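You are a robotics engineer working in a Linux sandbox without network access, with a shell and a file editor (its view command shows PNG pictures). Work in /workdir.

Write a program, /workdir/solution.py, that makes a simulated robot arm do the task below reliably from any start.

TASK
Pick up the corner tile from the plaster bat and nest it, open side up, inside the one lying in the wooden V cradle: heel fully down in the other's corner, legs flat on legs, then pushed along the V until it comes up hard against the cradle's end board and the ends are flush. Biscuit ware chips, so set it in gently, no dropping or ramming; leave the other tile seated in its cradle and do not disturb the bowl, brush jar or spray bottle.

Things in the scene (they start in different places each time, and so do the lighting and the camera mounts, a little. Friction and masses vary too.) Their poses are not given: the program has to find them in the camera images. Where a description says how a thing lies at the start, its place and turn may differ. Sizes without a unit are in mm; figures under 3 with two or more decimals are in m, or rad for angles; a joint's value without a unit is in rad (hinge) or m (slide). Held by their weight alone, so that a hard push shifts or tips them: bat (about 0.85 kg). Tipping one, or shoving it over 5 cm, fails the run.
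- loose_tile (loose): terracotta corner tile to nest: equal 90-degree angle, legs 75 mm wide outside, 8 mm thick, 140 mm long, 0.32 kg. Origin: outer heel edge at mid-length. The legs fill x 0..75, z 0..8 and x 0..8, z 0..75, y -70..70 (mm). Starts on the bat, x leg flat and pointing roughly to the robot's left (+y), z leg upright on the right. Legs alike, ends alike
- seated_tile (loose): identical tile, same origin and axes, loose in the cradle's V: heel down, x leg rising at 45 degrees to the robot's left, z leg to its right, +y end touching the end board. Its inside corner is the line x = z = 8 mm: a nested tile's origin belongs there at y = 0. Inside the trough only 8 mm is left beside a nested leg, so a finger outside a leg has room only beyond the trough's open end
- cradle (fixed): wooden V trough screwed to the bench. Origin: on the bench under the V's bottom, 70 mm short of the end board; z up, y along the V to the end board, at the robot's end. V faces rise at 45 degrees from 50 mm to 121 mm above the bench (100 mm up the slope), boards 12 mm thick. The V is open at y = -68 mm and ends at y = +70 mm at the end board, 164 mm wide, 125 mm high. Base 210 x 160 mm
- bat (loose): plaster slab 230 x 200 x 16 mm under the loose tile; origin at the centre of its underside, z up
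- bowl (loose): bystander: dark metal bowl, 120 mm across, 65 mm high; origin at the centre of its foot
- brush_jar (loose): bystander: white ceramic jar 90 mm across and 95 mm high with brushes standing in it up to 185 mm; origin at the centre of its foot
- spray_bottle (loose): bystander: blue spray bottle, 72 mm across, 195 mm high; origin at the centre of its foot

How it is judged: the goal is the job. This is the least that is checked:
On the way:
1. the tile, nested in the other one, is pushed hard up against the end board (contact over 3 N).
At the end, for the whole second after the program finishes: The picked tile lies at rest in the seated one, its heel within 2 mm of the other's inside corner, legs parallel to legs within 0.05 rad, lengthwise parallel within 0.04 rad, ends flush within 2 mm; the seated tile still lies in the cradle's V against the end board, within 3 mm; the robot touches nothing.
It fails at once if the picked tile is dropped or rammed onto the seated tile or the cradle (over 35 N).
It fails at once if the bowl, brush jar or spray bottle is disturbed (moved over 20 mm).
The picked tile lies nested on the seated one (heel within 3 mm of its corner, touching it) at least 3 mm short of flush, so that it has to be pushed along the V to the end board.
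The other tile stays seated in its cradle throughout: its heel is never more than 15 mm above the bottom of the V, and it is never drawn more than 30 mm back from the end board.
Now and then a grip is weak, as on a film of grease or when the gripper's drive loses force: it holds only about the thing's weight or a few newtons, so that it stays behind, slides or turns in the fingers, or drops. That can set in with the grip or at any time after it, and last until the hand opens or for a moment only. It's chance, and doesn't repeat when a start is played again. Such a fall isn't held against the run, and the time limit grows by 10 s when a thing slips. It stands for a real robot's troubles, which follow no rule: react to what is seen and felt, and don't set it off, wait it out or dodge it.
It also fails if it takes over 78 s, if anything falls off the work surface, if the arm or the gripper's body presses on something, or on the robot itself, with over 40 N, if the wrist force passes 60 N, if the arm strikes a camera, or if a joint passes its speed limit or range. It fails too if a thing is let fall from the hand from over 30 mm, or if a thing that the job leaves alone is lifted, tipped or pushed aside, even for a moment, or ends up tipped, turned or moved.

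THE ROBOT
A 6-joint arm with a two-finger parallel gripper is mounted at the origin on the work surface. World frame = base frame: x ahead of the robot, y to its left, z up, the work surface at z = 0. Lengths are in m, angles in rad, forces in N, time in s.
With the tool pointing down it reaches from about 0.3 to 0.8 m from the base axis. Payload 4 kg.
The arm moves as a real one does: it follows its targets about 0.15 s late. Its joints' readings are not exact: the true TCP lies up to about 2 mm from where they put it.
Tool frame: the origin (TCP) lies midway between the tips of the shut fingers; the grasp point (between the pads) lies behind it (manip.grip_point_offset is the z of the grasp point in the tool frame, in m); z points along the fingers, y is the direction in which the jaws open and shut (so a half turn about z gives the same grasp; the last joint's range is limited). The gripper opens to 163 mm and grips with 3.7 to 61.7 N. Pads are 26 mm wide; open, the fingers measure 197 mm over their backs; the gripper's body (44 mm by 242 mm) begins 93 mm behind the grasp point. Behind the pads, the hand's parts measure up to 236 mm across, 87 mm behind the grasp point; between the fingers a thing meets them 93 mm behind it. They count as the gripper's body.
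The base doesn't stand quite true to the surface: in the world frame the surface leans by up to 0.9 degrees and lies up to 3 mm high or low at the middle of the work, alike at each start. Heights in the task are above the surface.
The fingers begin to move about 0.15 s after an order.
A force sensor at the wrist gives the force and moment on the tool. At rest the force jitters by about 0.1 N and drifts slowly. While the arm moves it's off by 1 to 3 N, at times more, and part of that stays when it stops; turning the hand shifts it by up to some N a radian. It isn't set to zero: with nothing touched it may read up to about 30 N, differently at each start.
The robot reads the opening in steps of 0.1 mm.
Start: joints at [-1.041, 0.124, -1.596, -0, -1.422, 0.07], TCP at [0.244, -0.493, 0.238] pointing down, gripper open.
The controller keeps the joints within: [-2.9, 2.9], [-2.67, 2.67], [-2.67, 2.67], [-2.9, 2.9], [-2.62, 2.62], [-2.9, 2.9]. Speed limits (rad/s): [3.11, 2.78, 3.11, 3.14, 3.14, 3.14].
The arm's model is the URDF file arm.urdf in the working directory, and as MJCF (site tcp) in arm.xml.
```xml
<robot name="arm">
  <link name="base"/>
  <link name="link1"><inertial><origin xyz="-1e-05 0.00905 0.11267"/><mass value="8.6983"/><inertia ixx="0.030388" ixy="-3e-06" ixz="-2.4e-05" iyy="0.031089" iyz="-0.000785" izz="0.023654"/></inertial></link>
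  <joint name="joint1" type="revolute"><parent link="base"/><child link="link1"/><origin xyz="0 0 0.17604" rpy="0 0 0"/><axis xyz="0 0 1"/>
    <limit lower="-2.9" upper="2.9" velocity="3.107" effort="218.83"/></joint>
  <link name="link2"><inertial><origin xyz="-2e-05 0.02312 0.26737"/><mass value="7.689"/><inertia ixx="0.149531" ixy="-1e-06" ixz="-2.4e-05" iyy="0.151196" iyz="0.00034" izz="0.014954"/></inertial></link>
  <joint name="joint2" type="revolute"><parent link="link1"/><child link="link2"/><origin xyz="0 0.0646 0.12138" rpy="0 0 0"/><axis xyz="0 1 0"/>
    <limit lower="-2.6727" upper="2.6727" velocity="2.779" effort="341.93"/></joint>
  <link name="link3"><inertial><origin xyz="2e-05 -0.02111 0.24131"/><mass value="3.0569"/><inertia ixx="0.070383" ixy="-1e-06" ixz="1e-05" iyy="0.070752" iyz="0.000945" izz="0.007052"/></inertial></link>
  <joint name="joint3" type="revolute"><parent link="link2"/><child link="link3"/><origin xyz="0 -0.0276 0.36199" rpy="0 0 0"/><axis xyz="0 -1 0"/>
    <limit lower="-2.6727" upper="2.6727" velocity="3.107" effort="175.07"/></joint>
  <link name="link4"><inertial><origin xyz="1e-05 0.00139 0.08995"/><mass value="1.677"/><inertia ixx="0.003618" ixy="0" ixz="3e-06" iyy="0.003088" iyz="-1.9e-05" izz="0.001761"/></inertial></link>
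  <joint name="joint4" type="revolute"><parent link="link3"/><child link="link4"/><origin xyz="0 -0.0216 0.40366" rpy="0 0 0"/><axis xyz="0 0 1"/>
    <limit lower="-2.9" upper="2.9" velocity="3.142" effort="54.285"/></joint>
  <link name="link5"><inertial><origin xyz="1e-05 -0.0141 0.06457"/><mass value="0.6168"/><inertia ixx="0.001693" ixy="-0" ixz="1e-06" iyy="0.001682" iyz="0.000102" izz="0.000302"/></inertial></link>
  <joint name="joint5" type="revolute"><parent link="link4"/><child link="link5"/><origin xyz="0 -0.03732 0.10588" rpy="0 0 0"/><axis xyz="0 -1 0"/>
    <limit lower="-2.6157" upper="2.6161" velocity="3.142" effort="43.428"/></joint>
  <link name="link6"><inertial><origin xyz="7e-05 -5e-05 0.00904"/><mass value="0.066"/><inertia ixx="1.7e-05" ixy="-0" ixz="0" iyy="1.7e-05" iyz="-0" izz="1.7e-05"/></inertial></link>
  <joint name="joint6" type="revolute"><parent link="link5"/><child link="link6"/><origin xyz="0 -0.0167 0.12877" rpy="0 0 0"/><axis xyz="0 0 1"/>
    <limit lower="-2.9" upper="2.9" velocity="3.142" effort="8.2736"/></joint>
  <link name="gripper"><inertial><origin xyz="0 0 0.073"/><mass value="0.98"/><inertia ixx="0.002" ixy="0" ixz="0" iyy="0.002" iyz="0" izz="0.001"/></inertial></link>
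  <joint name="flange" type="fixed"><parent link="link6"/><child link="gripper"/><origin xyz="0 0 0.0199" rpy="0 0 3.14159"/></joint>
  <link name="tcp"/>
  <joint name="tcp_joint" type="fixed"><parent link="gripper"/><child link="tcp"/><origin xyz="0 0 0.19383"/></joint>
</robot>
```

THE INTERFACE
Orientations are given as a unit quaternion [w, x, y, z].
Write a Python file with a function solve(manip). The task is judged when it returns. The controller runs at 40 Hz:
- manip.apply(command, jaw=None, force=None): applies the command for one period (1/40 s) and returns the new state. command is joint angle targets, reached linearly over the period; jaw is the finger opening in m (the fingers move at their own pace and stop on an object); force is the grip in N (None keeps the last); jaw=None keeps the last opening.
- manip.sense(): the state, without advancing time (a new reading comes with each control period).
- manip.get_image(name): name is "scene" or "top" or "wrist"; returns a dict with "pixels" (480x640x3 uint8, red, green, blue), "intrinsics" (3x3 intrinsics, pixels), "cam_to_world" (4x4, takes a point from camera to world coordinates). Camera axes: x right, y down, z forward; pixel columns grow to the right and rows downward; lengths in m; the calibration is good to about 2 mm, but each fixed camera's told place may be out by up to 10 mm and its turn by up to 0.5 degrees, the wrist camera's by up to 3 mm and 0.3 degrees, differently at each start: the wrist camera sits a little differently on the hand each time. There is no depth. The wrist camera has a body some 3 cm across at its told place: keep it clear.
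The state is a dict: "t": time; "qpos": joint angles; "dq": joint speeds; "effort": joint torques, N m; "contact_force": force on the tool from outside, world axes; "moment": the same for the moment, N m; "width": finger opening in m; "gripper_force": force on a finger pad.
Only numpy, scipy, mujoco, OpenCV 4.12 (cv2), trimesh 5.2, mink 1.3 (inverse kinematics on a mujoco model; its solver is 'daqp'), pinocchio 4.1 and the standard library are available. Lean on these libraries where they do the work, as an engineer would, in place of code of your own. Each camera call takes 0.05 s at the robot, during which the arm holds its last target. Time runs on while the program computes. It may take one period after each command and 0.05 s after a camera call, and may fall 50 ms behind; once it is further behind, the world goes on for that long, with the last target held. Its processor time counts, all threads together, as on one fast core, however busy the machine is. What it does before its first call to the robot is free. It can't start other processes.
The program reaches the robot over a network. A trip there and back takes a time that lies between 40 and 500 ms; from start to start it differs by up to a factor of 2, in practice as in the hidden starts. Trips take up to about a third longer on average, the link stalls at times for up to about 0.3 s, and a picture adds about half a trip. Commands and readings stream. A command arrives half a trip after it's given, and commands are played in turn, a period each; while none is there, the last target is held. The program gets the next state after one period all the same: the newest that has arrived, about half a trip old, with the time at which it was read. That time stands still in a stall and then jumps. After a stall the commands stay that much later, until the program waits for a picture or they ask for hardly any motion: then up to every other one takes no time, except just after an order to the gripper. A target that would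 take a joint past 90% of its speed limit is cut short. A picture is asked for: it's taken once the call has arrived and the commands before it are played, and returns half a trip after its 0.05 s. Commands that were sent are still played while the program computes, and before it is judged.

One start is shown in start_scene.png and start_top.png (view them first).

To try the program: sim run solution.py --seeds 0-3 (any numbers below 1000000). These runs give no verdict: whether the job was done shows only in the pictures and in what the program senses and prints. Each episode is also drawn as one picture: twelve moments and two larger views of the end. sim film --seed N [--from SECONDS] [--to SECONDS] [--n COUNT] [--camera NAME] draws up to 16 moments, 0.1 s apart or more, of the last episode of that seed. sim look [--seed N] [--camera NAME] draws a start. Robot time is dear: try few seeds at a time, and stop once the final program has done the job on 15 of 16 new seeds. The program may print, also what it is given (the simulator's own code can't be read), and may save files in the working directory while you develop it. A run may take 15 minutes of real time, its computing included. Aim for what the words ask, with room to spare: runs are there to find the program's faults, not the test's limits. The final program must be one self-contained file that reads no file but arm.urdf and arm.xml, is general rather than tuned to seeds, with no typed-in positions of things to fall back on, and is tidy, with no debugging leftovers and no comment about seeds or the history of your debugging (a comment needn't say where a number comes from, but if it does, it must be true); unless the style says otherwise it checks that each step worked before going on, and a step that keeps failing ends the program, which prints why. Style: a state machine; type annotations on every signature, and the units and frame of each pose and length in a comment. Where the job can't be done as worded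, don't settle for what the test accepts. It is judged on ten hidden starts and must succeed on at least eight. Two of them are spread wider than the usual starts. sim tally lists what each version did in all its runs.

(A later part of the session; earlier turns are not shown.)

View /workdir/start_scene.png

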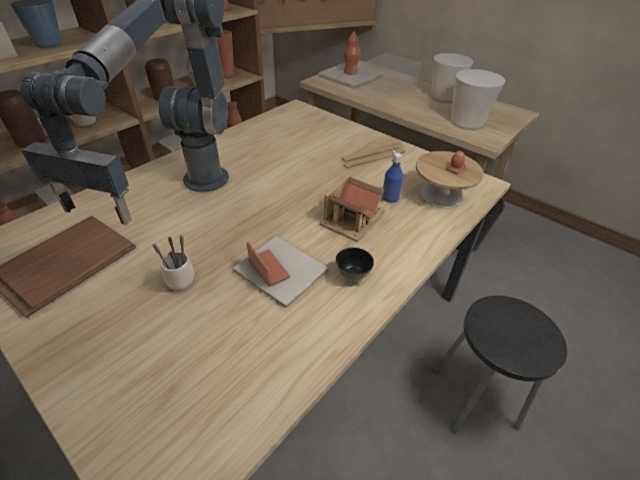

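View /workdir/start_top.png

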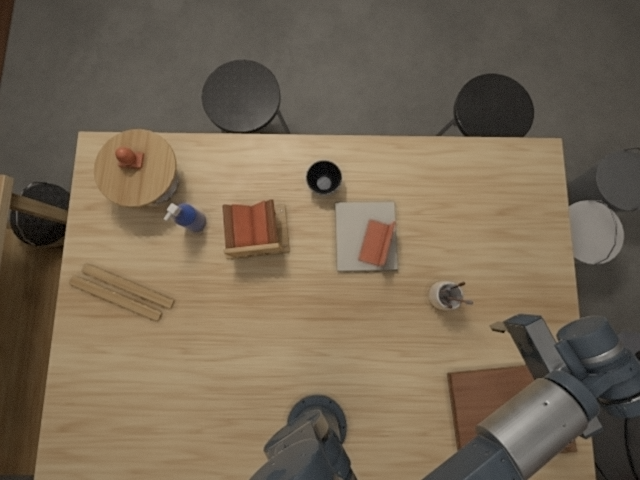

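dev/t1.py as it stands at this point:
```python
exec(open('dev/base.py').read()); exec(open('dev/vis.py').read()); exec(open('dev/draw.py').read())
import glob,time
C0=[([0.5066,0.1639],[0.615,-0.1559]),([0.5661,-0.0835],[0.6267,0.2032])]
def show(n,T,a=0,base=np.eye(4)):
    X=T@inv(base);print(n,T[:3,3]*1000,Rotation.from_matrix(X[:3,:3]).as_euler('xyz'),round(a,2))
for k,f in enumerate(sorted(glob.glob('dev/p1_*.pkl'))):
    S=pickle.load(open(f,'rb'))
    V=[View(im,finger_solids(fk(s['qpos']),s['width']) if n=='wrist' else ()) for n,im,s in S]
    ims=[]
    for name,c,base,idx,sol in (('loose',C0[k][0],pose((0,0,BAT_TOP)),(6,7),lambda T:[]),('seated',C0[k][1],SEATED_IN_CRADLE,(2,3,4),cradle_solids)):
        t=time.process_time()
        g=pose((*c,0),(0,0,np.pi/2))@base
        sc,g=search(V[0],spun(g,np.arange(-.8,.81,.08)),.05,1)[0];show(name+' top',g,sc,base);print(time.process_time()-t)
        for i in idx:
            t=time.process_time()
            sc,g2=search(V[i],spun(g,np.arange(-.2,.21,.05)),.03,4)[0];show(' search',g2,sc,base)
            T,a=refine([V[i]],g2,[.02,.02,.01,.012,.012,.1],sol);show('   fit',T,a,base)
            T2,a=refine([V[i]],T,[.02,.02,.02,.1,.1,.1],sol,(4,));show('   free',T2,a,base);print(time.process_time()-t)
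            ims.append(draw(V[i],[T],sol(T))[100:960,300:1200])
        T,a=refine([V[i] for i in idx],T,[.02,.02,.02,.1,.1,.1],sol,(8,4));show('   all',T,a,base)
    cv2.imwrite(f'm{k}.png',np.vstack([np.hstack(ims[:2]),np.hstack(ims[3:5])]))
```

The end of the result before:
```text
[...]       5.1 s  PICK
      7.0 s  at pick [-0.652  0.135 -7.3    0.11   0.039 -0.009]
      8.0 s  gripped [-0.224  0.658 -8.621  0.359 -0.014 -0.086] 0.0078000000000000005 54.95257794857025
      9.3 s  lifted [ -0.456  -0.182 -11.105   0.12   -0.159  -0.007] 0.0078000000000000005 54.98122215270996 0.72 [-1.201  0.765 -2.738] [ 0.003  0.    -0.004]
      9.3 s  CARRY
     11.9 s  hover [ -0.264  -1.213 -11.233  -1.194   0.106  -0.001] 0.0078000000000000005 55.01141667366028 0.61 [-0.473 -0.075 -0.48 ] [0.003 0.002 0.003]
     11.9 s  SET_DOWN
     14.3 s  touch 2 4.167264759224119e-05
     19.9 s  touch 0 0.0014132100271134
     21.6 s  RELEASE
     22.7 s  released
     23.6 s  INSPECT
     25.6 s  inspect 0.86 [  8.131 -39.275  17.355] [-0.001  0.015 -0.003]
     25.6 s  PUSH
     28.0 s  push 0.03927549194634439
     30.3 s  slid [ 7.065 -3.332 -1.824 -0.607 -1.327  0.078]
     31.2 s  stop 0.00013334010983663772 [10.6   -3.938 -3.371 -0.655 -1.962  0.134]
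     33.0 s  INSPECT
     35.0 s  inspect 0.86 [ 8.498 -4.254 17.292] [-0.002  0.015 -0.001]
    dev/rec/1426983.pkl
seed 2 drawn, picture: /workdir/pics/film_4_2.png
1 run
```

View /workdir/pics/film_4_2.png

```bash
cd /workdir; cat > dev/show.py <<'E'
import sys
exec(open('solution.py').read()); exec(open('dev/draw.py').read())
import pickle
np.set_printoptions(precision=2,suppress=True,linewidth=190,floatmode='fixed')
log,ims=pickle.load(open(sys.argv[1],'rb'));K=Kinematics()
I=[i[1]['pixels'][...,::-1] for i in ims[2:]];I+=[I[0]*0]*(-len(I)%3)
cv2.imwrite('m.png',np.vstack([np.hstack(I[k:k+3]) for k in range(0,len(I),3)]))
for a in sys.argv[2:]:
    t0,t1,n=map(float,a.split(','));R=None;print()
    for q,j,f,s in [l for l in log if t0<=l[3]['t']<=t1][::int(n)]:
        if R is None: R=K.tool(q);F=s['contact_force'];M=s['moment']
        r=R[:3,:3].T
        print(f"{s['t']:.2f} cmd",r@(K.tool(q)-R)[:3,3]*1000,'got',r@(K.tool(s['qpos'])-R)[:3,3]*1000,'F',r@(s['contact_force']-F),'M',r@(s['moment']-M),f"{s['width']*1000:.1f} {s['gripper_force']:.0f}")
E
python dev/show.py dev/rec/1426983.pkl 13.2,22.8,5 28,32.4,4
```

View /workdir/m.png

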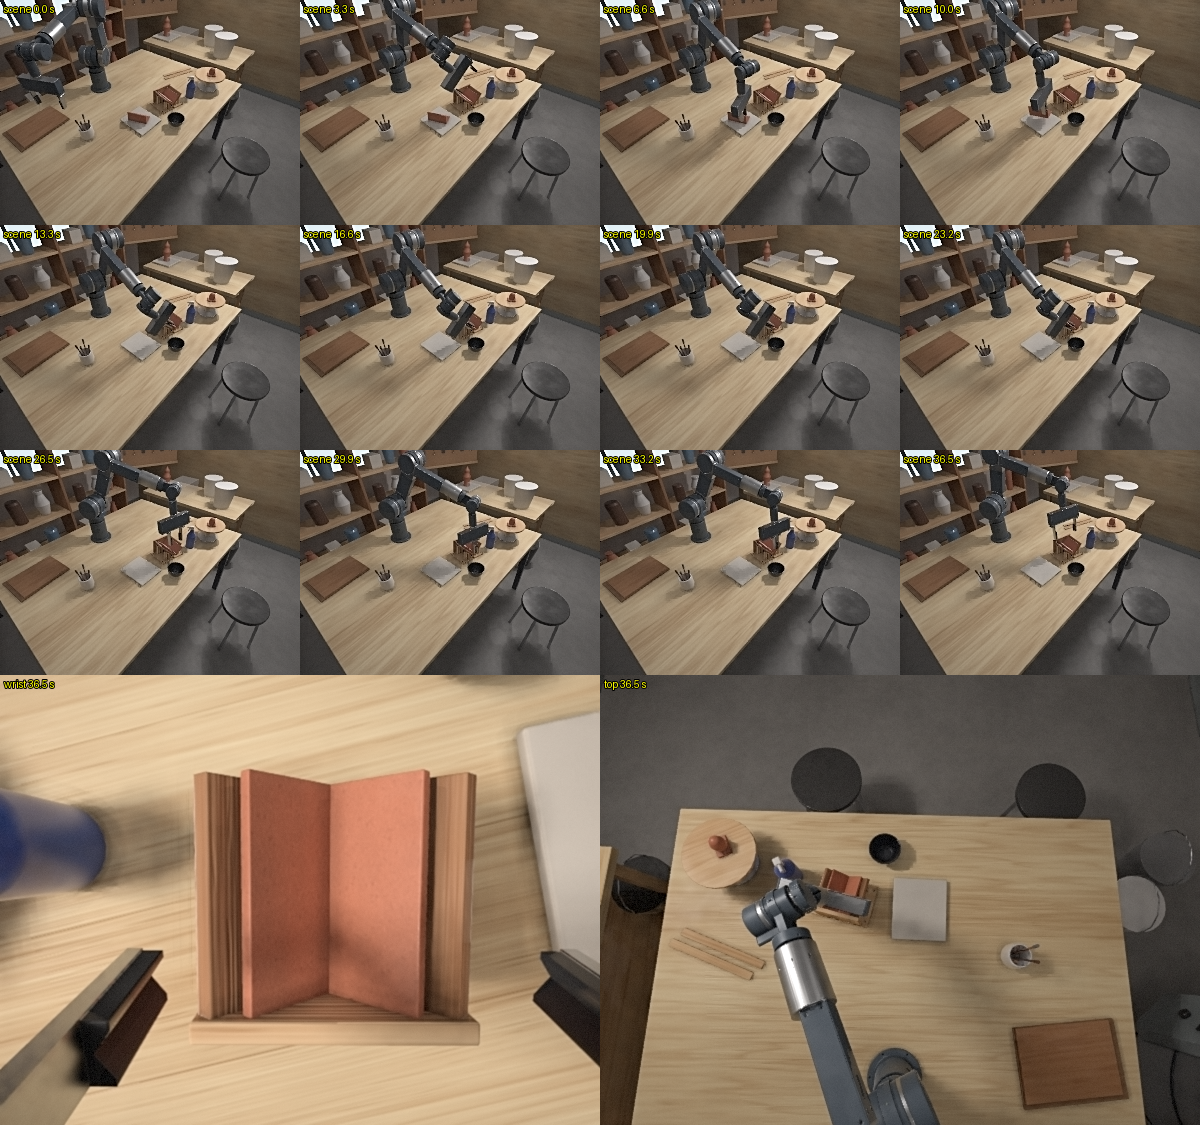

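```text

13.21 cmd [0.00 0.00 0.00] got [ -0.19 -16.06 -15.65] F [0.00 0.00 0.00] M [0.00 0.00 0.00] 7.8 55
13.32 cmd [-0.00  0.59  0.57] got [ 0.01 -9.78 -9.51] F [ 0.13 -0.82  0.43] M [-0.01 -0.00  0.01] 7.8 55
13.43 cmd [-0.00  0.59  0.57] got [-0.10 -4.53 -4.44] F [-0.33  0.01 -0.07] M [-0.02  0.00  0.01] 7.8 55
13.57 cmd [-0.00  0.59  0.57] got [ 0.04 -0.93 -1.03] F [ -1.37  -5.57 -20.24] M [ 1.22 -0.59  0.08] 7.8 55
13.70 cmd [-0.00  0.59  0.57] got [ 0.20 -0.72 -1.08] F [ -3.51  -4.65 -12.98] M [ 1.06 -1.15  0.07] 7.8 55
13.83 cmd [-0.00  0.59  0.57] got [ 0.20 -0.73 -1.09] F [ -3.48  -4.86 -12.96] M [ 1.10 -1.15  0.08] 7.8 55
13.93 cmd [-0.00  0.59  0.70] got [ 0.20 -0.73 -1.09] F [ -3.37  -4.73 -12.89] M [ 1.11 -1.15  0.08] 7.8 55
14.02 cmd [-0.01  0.59  1.01] got [ 0.20 -0.72 -1.09] F [ -3.45  -4.74 -12.97] M [ 1.11 -1.15  0.08] 7.8 55
14.20 cmd [-0.01  0.59  1.32] got [ 0.20 -0.73 -1.09] F [ -3.44  -4.75 -12.90] M [ 1.11 -1.15  0.08] 7.8 55
14.30 cmd [-0.01  0.59  1.59] got [ 0.21 -0.71 -1.07] F [ -3.18  -5.36 -14.63] M [ 1.21 -1.12  0.09] 7.8 55
14.43 cmd [-0.01  0.59  1.60] got [ 0.25 -0.69 -1.03] F [ -3.59  -5.23 -17.89] M [ 1.24 -1.26  0.09] 7.8 55
14.58 cmd [-0.01  0.59  1.60] got [ 0.31 -0.67 -0.98] F [ -4.00  -5.67 -21.84] M [ 1.31 -1.41  0.10] 7.8 55
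14.67 cmd [-0.01  0.59  1.60] got [ 0.31 -0.65 -0.97] F [ -3.98  -6.01 -22.32] M [ 1.36 -1.46  0.10] 7.8 55
14.77 cmd [-0.01  0.59  1.60] got [ 0.32 -0.64 -0.97] F [ -4.08  -5.91 -22.62] M [ 1.38 -1.48  0.10] 7.8 55
14.91 cmd [-0.01  0.59  1.60] got [ 0.32 -0.64 -0.97] F [ -4.17  -5.96 -22.67] M [ 1.38 -1.48  0.10] 7.8 55
15.08 cmd [-0.01  0.59  1.60] got [ 0.32 -0.64 -0.97] F [ -4.24  -5.93 -22.64] M [ 1.39 -1.49  0.10] 7.8 55
15.21 cmd [-0.01  0.59  1.60] got [ 0.32 -0.64 -0.96] F [ -4.13  -5.99 -22.60] M [ 1.38 -1.49  0.10] 7.8 55
15.27 cmd [-0.01  0.59  0.96] got [ 0.32 -0.65 -0.97] F [ -4.17  -5.95 -22.65] M [ 1.39 -1.50  0.10] 7.8 55
15.45 cmd [-0.00  0.59  0.32] got [ 0.31 -0.64 -0.97] F [ -4.13  -6.01 -22.71] M [ 1.39 -1.49  0.10] 7.8 55
15.53 cmd [-0.00  0.59  0.32] got [ 0.31 -0.64 -0.96] F [ -4.23  -6.01 -22.69] M [ 1.38 -1.49  0.10] 7.8 55
15.69 cmd [-0.00  0.65  0.31] got [ 0.32 -0.58 -0.99] F [ -4.91  -7.01 -19.32] M [ 1.63 -1.62  0.12] 7.8 55
15.79 cmd [-0.00  0.96  0.31] got [ 0.32 -0.58 -1.01] F [ -5.56  -6.81 -18.01] M [ 1.60 -1.74  0.12] 7.8 55
15.93 cmd [-0.00  1.28  0.31] got [ 0.32 -0.58 -1.01] F [ -5.58  -6.88 -17.91] M [ 1.60 -1.73  0.11] 7.8 55
16.06 cmd [-0.00  1.59  0.31] got [ 0.32 -0.58 -1.00] F [ -5.58  -6.90 -17.95] M [ 1.60 -1.73  0.11] 7.8 55
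16.19 cmd [-0.00  1.67  0.31] got [ 0.40 -0.42 -1.09] F [ -3.49  -4.99 -13.32] M [ 1.12 -1.18  0.08] 7.8 55
16.33 cmd [-0.00  1.87  0.31] got [ 0.43 -0.28 -1.11] F [ -2.97  -5.35 -11.87] M [ 1.19 -1.00  0.09] 7.8 55
16.43 cmd [-0.00  2.09  0.31] got [ 0.49 -0.09 -1.14] F [ -2.00  -5.03 -10.86] M [ 1.14 -0.77  0.08] 7.8 55
16.57 cmd [-0.00  2.27  0.31] got [ 0.55  0.13 -1.15] F [ -1.65  -4.62 -11.08] M [ 1.04 -0.70  0.08] 7.8 55
16.70 cmd [-0.00  2.44  0.31] got [ 0.59  0.27 -1.15] F [ -1.88  -4.99 -10.77] M [ 1.11 -0.67  0.09] 7.8 55
16.79 cmd [-0.00  2.56  0.31] got [ 0.63  0.41 -1.16] F [ -1.75  -4.34 -10.75] M [ 1.05 -0.66  0.08] 7.8 55
16.96 cmd [-0.00  2.62  0.31] got [ 0.71  0.69 -1.18] F [ -1.71  -4.41 -10.51] M [ 1.02 -0.62  0.08] 7.8 55
17.08 cmd [-0.00  2.94  0.31] got [ 0.74  0.76 -1.17] F [ -2.24  -4.83 -10.68] M [ 1.12 -0.73  0.09] 7.8 55
17.18 cmd [-0.00  2.97  0.31] got [ 0.73  0.77 -1.16] F [ -2.57  -4.88 -10.78] M [ 1.16 -0.80  0.09] 7.8 55
17.32 cmd [-0.00  3.00  0.31] got [ 0.75  0.77 -1.15] F [ -3.09  -5.70 -11.04] M [ 1.30 -0.93  0.10] 7.8 55
17.45 cmd [-0.00  3.02  0.31] got [ 0.79  0.79 -1.15] F [ -3.94  -6.54 -11.72] M [ 1.48 -1.13  0.13] 7.8 55
17.57 cmd [-0.00  3.05  0.31] got [ 0.79  0.78 -1.15] F [ -4.07  -6.63 -11.71] M [ 1.51 -1.18  0.13] 7.8 55
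17.68 cmd [-0.00  3.07  0.31] got [ 0.79  0.79 -1.15] F [ -4.13  -6.63 -11.72] M [ 1.52 -1.18  0.12] 7.8 55
17.79 cmd [-0.00  3.10  0.31] got [ 0.79  0.79 -1.15] F [ -4.25  -6.79 -11.91] M [ 1.54 -1.21  0.12] 7.8 55
17.93 cmd [-0.00  3.12  0.31] got [ 0.79  0.79 -1.14] F [ -4.38  -6.93 -11.93] M [ 1.56 -1.22  0.13] 7.8 55
18.07 cmd [-0.00  3.15  0.31] got [ 0.80  0.80 -1.15] F [ -4.39  -7.01 -12.00] M [ 1.58 -1.26  0.13] 7.8 55
18.19 cmd [-0.00  3.17  0.31] got [ 0.80  0.79 -1.14] F [ -4.36  -7.13 -12.03] M [ 1.60 -1.27  0.14] 7.8 55
18.31 cmd [-0.00  3.20  0.31] got [ 0.81  0.80 -1.15] F [ -4.51  -7.37 -12.03] M [ 1.61 -1.28  0.14] 7.8 55
18.45 cmd [-0.00  3.22  0.31] got [ 0.80  0.80 -1.13] F [ -4.68  -7.42 -12.14] M [ 1.64 -1.33  0.13] 7.8 55
18.57 cmd [-0.00  3.25  0.31] got [ 0.80  0.80 -1.14] F [ -4.76  -7.52 -12.12] M [ 1.66 -1.34  0.14] 7.8 55
18.64 cmd [-0.00  3.27  0.31] got [ 0.80  0.79 -1.13] F [ -4.86  -7.63 -12.19] M [ 1.67 -1.35  0.15] 7.8 55
18.80 cmd [-0.00  3.30  0.31] got [ 0.81  0.81 -1.14] F [ -4.90  -7.70 -12.27] M [ 1.69 -1.38  0.14] 7.8 55
18.90 cmd [-0.00  3.32  0.31] got [ 0.81  0.79 -1.14] F [ -4.92  -7.76 -12.21] M [ 1.70 -1.38  0.15] 7.8 55
18.97 cmd [-0.00  3.35  0.31] got [ 0.81  0.81 -1.13] F [ -5.00  -7.90 -12.22] M [ 1.70 -1.39  0.15] 7.8 55
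19.18 cmd [-0.00  3.37  0.31] got [ 0.82  0.80 -1.14] F [ -5.16  -7.99 -12.29] M [ 1.74 -1.43  0.16] 7.8 55
19.28 cmd [-0.00  3.40  0.31] got [ 0.82  0.80 -1.13] F [ -5.33  -8.08 -12.38] M [ 1.75 -1.45  0.16] 7.8 55
19.40 cmd [-0.00  3.42  0.31] got [ 0.82  0.80 -1.13] F [ -5.28  -8.16 -12.50] M [ 1.76 -1.46  0.16] 7.8 55
19.57 cmd [-0.00  3.45  0.31] got [ 0.82  0.81 -1.13] F [ -5.49  -8.32 -12.38] M [ 1.80 -1.50  0.15] 7.8 55
19.70 cmd [-0.00  3.47  0.31] got [ 0.83  0.81 -1.13] F [ -5.64  -8.40 -12.61] M [ 1.83 -1.53  0.16] 7.8 55
19.82 cmd [-0.00  3.50  0.31] got [ 0.83  0.80 -1.13] F [ -5.69  -8.55 -12.64] M [ 1.85 -1.55  0.17] 7.8 55
19.92 cmd [-0.00  3.52  0.31] got [ 0.83  0.81 -1.13] F [ -5.82  -8.61 -12.70] M [ 1.86 -1.57  0.17] 7.8 55
20.02 cmd [-0.00  3.53  0.31] got [ 0.83  0.82 -1.13] F [ -5.95  -8.66 -12.69] M [ 1.87 -1.59  0.17] 7.8 55
20.17 cmd [-0.00  3.53  0.31] got [ 0.83  0.81 -1.12] F [ -6.03  -8.73 -12.92] M [ 1.89 -1.62  0.17] 7.8 55
20.32 cmd [-0.00  3.53  0.31] got [ 0.84  0.81 -1.13] F [ -6.07  -8.91 -12.81] M [ 1.91 -1.63  0.17] 7.8 55
20.45 cmd [-0.00  3.53  0.31] got [ 0.83  0.81 -1.12] F [ -6.12  -8.85 -12.83] M [ 1.91 -1.63  0.17] 7.8 55
20.54 cmd [-0.00  3.53  0.31] got [ 0.84  0.81 -1.13] F [ -5.99  -8.82 -12.79] M [ 1.92 -1.64  0.18] 7.8 55
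20.68 cmd [-0.00  3.53  0.31] got [ 0.84  0.82 -1.13] F [ -6.12  -8.83 -12.77] M [ 1.92 -1.64  0.17] 7.8 55
20.80 cmd [-0.00  3.46  0.31] got [ 0.83  0.82 -1.12] F [ -6.08  -8.84 -12.90] M [ 1.92 -1.63  0.17] 7.8 55
20.94 cmd [-0.00  2.34  0.31] got [ 0.84  0.82 -1.12] F [ -6.15  -8.79 -12.80] M [ 1.92 -1.63  0.17] 7.8 55
21.04 cmd [-0.00  1.70  0.31] got [ 0.84  0.81 -1.13] F [ -6.12  -8.88 -12.78] M [ 1.93 -1.64  0.17] 7.8 55
21.19 cmd [-0.00  1.70  0.31] got [ 0.84  0.82 -1.12] F [ -6.08  -8.83 -12.78] M [ 1.92 -1.64  0.18] 7.8 55
21.32 cmd [-0.00  1.70  0.31] got [ 0.84  0.83 -1.12] F [ -5.97  -8.56 -12.71] M [ 1.84 -1.61  0.16] 7.8 55
21.46 cmd [-0.00  1.70  0.31] got [ 0.84  0.83 -1.12] F [ -5.70  -8.05 -12.69] M [ 1.76 -1.58  0.14] 7.8 55
21.56 cmd [-0.00  1.70  0.31] got [ 0.85  0.83 -1.13] F [ -5.75  -7.98 -12.71] M [ 1.75 -1.57  0.15] 7.8 55
21.68 cmd [-0.00  1.70  0.31] got [ 0.84  0.83 -1.13] F [ -5.69  -8.01 -12.75] M [ 1.74 -1.56  0.14] 7.8 55
21.82 cmd [-0.00  1.70  0.31] got [ 0.84  0.83 -1.12] F [ -5.63  -7.94 -12.75] M [ 1.74 -1.57  0.14] 7.8 55
21.93 cmd [-0.00  1.70  0.31] got [ 0.92  0.85 -1.11] F [-1.52 -7.11 -6.66] M [ 1.48 -0.40  0.13] 8.0 5
22.08 cmd [-0.00  1.70  0.31] got [ 0.92  0.85 -1.10] F [-1.43 -7.05 -6.64] M [ 1.47 -0.40  0.13] 8.0 5
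22.20 cmd [-0.00  1.70  0.31] got [ 0.92  0.83 -1.10] F [-1.52 -7.04 -6.71] M [ 1.46 -0.41  0.13] 8.0 5
22.33 cmd [-0.00  1.70  0.31] got [ 0.92  0.90 -1.08] F [-1.19 -5.99 -5.23] M [ 1.31 -0.35  0.11] 8.3 2
22.43 cmd [-0.00  1.70  0.31] got [ 1.34  1.13 -1.02] F [ 0.01 -2.66 -2.88] M [ 0.71 -0.13  0.14] 10.2 0
22.54 cmd [-0.00  1.70  0.31] got [ 1.11  1.31 -0.89] F [-0.11 -2.67 -3.03] M [ 0.71 -0.13  0.14] 13.0 0
22.70 cmd [-0.00  1.70  0.27] got [ 0.92  1.53 -0.71] F [-0.14 -3.02 -3.02] M [ 0.71 -0.13  0.14] 17.0 0
22.80 cmd [-0.00  1.70 -5.49] got [ 0.75  1.87 -0.54] F [-0.27 -2.98 -3.10] M [ 0.71 -0.14  0.14] 19.3 0

28.01 cmd [0.00 0.00 0.00] got [ 0.23 -0.18 -0.20] F [0.00 0.00 0.00] M [0.00 0.00 0.00] 0.5 0
28.12 cmd [-0.07  0.00 -0.01] got [ 0.27 -0.18 -0.21] F [-0.01 -0.00  0.00] M [ 0.01  0.00 -0.00] 0.5 0
28.23 cmd [-0.51  0.00 -0.10] got [ 0.04 -0.06 -0.01] F [ 0.12  0.08 -0.14] M [-0.00 -0.01 -0.01] 0.5 0
28.32 cmd [-1.58  0.00 -0.32] got [-0.05  0.00  0.06] F [-0.10  0.20 -0.11] M [-0.00  0.00 -0.00] 0.5 0
28.36 cmd [-3.39  0.01 -0.68] got [-0.05  0.01  0.06] F [-0.12  0.11 -0.04] M [ 0.01  0.00 -0.01] 0.5 0
28.51 cmd [-5.99  0.02 -1.21] got [-0.15  0.08  0.15] F [0.12 0.18 0.04] M [ 0.01  0.00 -0.00] 0.5 0
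28.62 cmd [-9.32  0.03 -1.88] got [-0.97  0.49  1.01] F [0.17 0.04 0.12] M [ 0.00  0.00 -0.00] 0.5 0
28.73 cmd [-13.25   0.04  -2.67] got [-2.01  1.11  1.43] F [0.69 0.09 0.20] M [ 0.02 -0.01 -0.01] 0.5 0
28.82 cmd [-17.61   0.05  -3.54] got [-2.95  1.84  0.81] F [ 0.61 -0.22 -0.23] M [ 0.00  0.00 -0.00] 0.5 0
28.93 cmd [-22.19   0.06  -4.47] got [-5.13  2.38 -0.56] F [-0.04 -0.11  0.40] M [-0.00  0.02 -0.00] 0.5 0
28.98 cmd [-26.78   0.08  -5.39] got [-6.61  2.09 -1.14] F [ 0.52 -0.12 -0.09] M [ 0.00  0.01 -0.00] 0.5 0
29.12 cmd [-31.14   0.09  -6.27] got [-11.65   1.14  -2.56] F [2.34 1.57 1.06] M [-0.21  0.43 -0.05] 0.5 1
29.22 cmd [-35.07   0.10  -7.06] got [-15.87   0.78  -3.40] F [2.50 2.12 0.05] M [-0.26  0.45 -0.05] 0.5 1
29.31 cmd [-38.40   0.11  -7.73] got [-20.22   0.47  -4.29] F [2.15 1.41 0.74] M [-0.24  0.46 -0.05] 0.5 1
29.43 cmd [-40.99   0.12  -8.25] got [-25.74   0.23  -5.40] F [2.65 1.42 0.44] M [-0.25  0.45 -0.05] 0.5 1
29.50 cmd [-42.81   0.12  -8.62] got [-29.12   0.16  -6.06] F [2.89 1.37 0.07] M [-0.26  0.45 -0.05] 0.5 1
29.63 cmd [-43.87   0.13  -8.83] got [-34.53   0.11  -7.13] F [2.53 2.25 0.35] M [-0.26  0.46 -0.05] 0.5 1
29.71 cmd [-44.31   0.13  -8.92] got [-37.12   0.09  -7.63] F [ 1.94  1.47 -0.03] M [-0.27  0.45 -0.05] 0.5 1
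29.82 cmd [-44.38   0.13  -8.93] got [-40.16   0.08  -8.23] F [2.04 1.51 0.59] M [-0.26  0.46 -0.05] 0.5 1
29.92 cmd [-44.38   0.13  -8.93] got [-42.15   0.08  -8.61] F [1.91 1.80 0.75] M [-0.25  0.48 -0.05] 0.5 1
30.03 cmd [-44.38   0.13  -8.93] got [-43.07   0.10  -8.91] F [5.31 2.27 2.22] M [-0.33  1.10 -0.10] 0.5 2
30.12 cmd [-44.38   0.13  -8.93] got [-43.14   0.14  -8.98] F [6.94 1.88 3.37] M [-0.27  1.41 -0.12] 0.5 3
30.20 cmd [-44.38   0.13  -8.93] got [-43.15   0.15  -8.98] F [7.17 1.60 3.32] M [-0.25  1.45 -0.13] 0.5 3
30.32 cmd [-44.45   0.13  -8.95] got [-43.14   0.16  -8.98] F [7.12 1.56 3.25] M [-0.25  1.45 -0.12] 0.5 3
30.43 cmd [-44.69   0.13  -9.00] got [-43.14   0.15  -8.97] F [7.06 1.56 3.14] M [-0.24  1.45 -0.12] 0.5 3
30.51 cmd [-44.94   0.13  -9.05] got [-43.15   0.15  -8.97] F [7.02 1.63 3.22] M [-0.24  1.45 -0.12] 0.5 3
30.62 cmd [-45.18   0.13  -9.10] got [-43.14   0.15  -8.97] F [7.09 1.60 3.24] M [-0.25  1.44 -0.12] 0.5 3
30.63 cmd [-45.37   0.13  -9.13] got [-43.14   0.16  -8.97] F [6.96 1.65 3.20] M [-0.25  1.45 -0.12] 0.5 3
30.63 cmd [-45.39   0.13  -9.14] got [-43.14   0.16  -8.97] F [6.96 1.65 3.20] M [-0.25  1.45 -0.12] 0.5 3
30.92 cmd [-45.43   0.13  -9.15] got [-43.20   0.18  -9.08] F [9.19 1.57 4.90] M [-0.19  1.87 -0.14] 0.5 4
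31.00 cmd [-45.47   0.13  -9.15] got [-43.23   0.17  -9.09] F [9.57 1.69 5.08] M [-0.22  1.94 -0.15] 0.5 4
31.13 cmd [-45.49   0.13  -9.16] got [-43.23   0.18  -9.10] F [9.74 1.62 5.11] M [-0.20  1.98 -0.15] 0.5 5
31.23 cmd [-45.51   0.13  -9.16] got [-43.24   0.19  -9.13] F [10.31  1.39  5.57] M [-0.14  2.08 -0.15] 0.5 5
31.33 cmd [-45.51   0.13  -9.16] got [-43.24   0.20  -9.20] F [10.78  1.13  5.97] M [-0.09  2.16 -0.16] 0.5 5
31.43 cmd [-45.51   0.13  -9.16] got [-43.25   0.18  -9.24] F [11.19  1.37  6.09] M [-0.19  2.27 -0.17] 0.5 5
31.52 cmd [-45.51   0.13  -9.16] got [-43.25   0.18  -9.25] F [11.47  1.44  6.37] M [-0.21  2.32 -0.17] 0.5 5
31.62 cmd [-45.51   0.13  -9.16] got [-43.26   0.17  -9.25] F [11.46  1.49  6.36] M [-0.21  2.32 -0.17] 0.5 5
31.73 cmd [-45.51   0.13  -9.16] got [-43.26   0.16  -9.25] F [11.39  1.48  6.34] M [-0.21  2.32 -0.17] 0.5 5
31.82 cmd [-45.51   0.13  -9.16] got [-43.25   0.18  -9.25] F [11.44  1.47  6.38] M [-0.21  2.32 -0.17] 0.5 5
31.93 cmd [-45.51   0.13  -9.16] got [-43.26   0.17  -9.24] F [11.45  1.36  6.32] M [-0.20  2.32 -0.17] 0.5 5
32.03 cmd [-45.51   0.13  -9.16] got [-43.26   0.18  -9.24] F [11.34  1.41  6.35] M [-0.21  2.32 -0.18] 0.5 5
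32.10 cmd [-44.08   0.13  -8.87] got [-43.25   0.17  -9.25] F [11.36  1.47  6.39] M [-0.21  2.32 -0.16] 0.5 5
32.22 cmd [-38.89   0.11  -7.83] got [-43.25   0.18  -9.25] F [11.42  1.45  6.36] M [-0.22  2.32 -0.16] 0.5 5
32.28 cmd [-34.43   0.10  -6.93] got [-43.25   0.18  -9.25] F [11.43  1.42  6.37] M [-0.21  2.31 -0.17] 0.5 5
```

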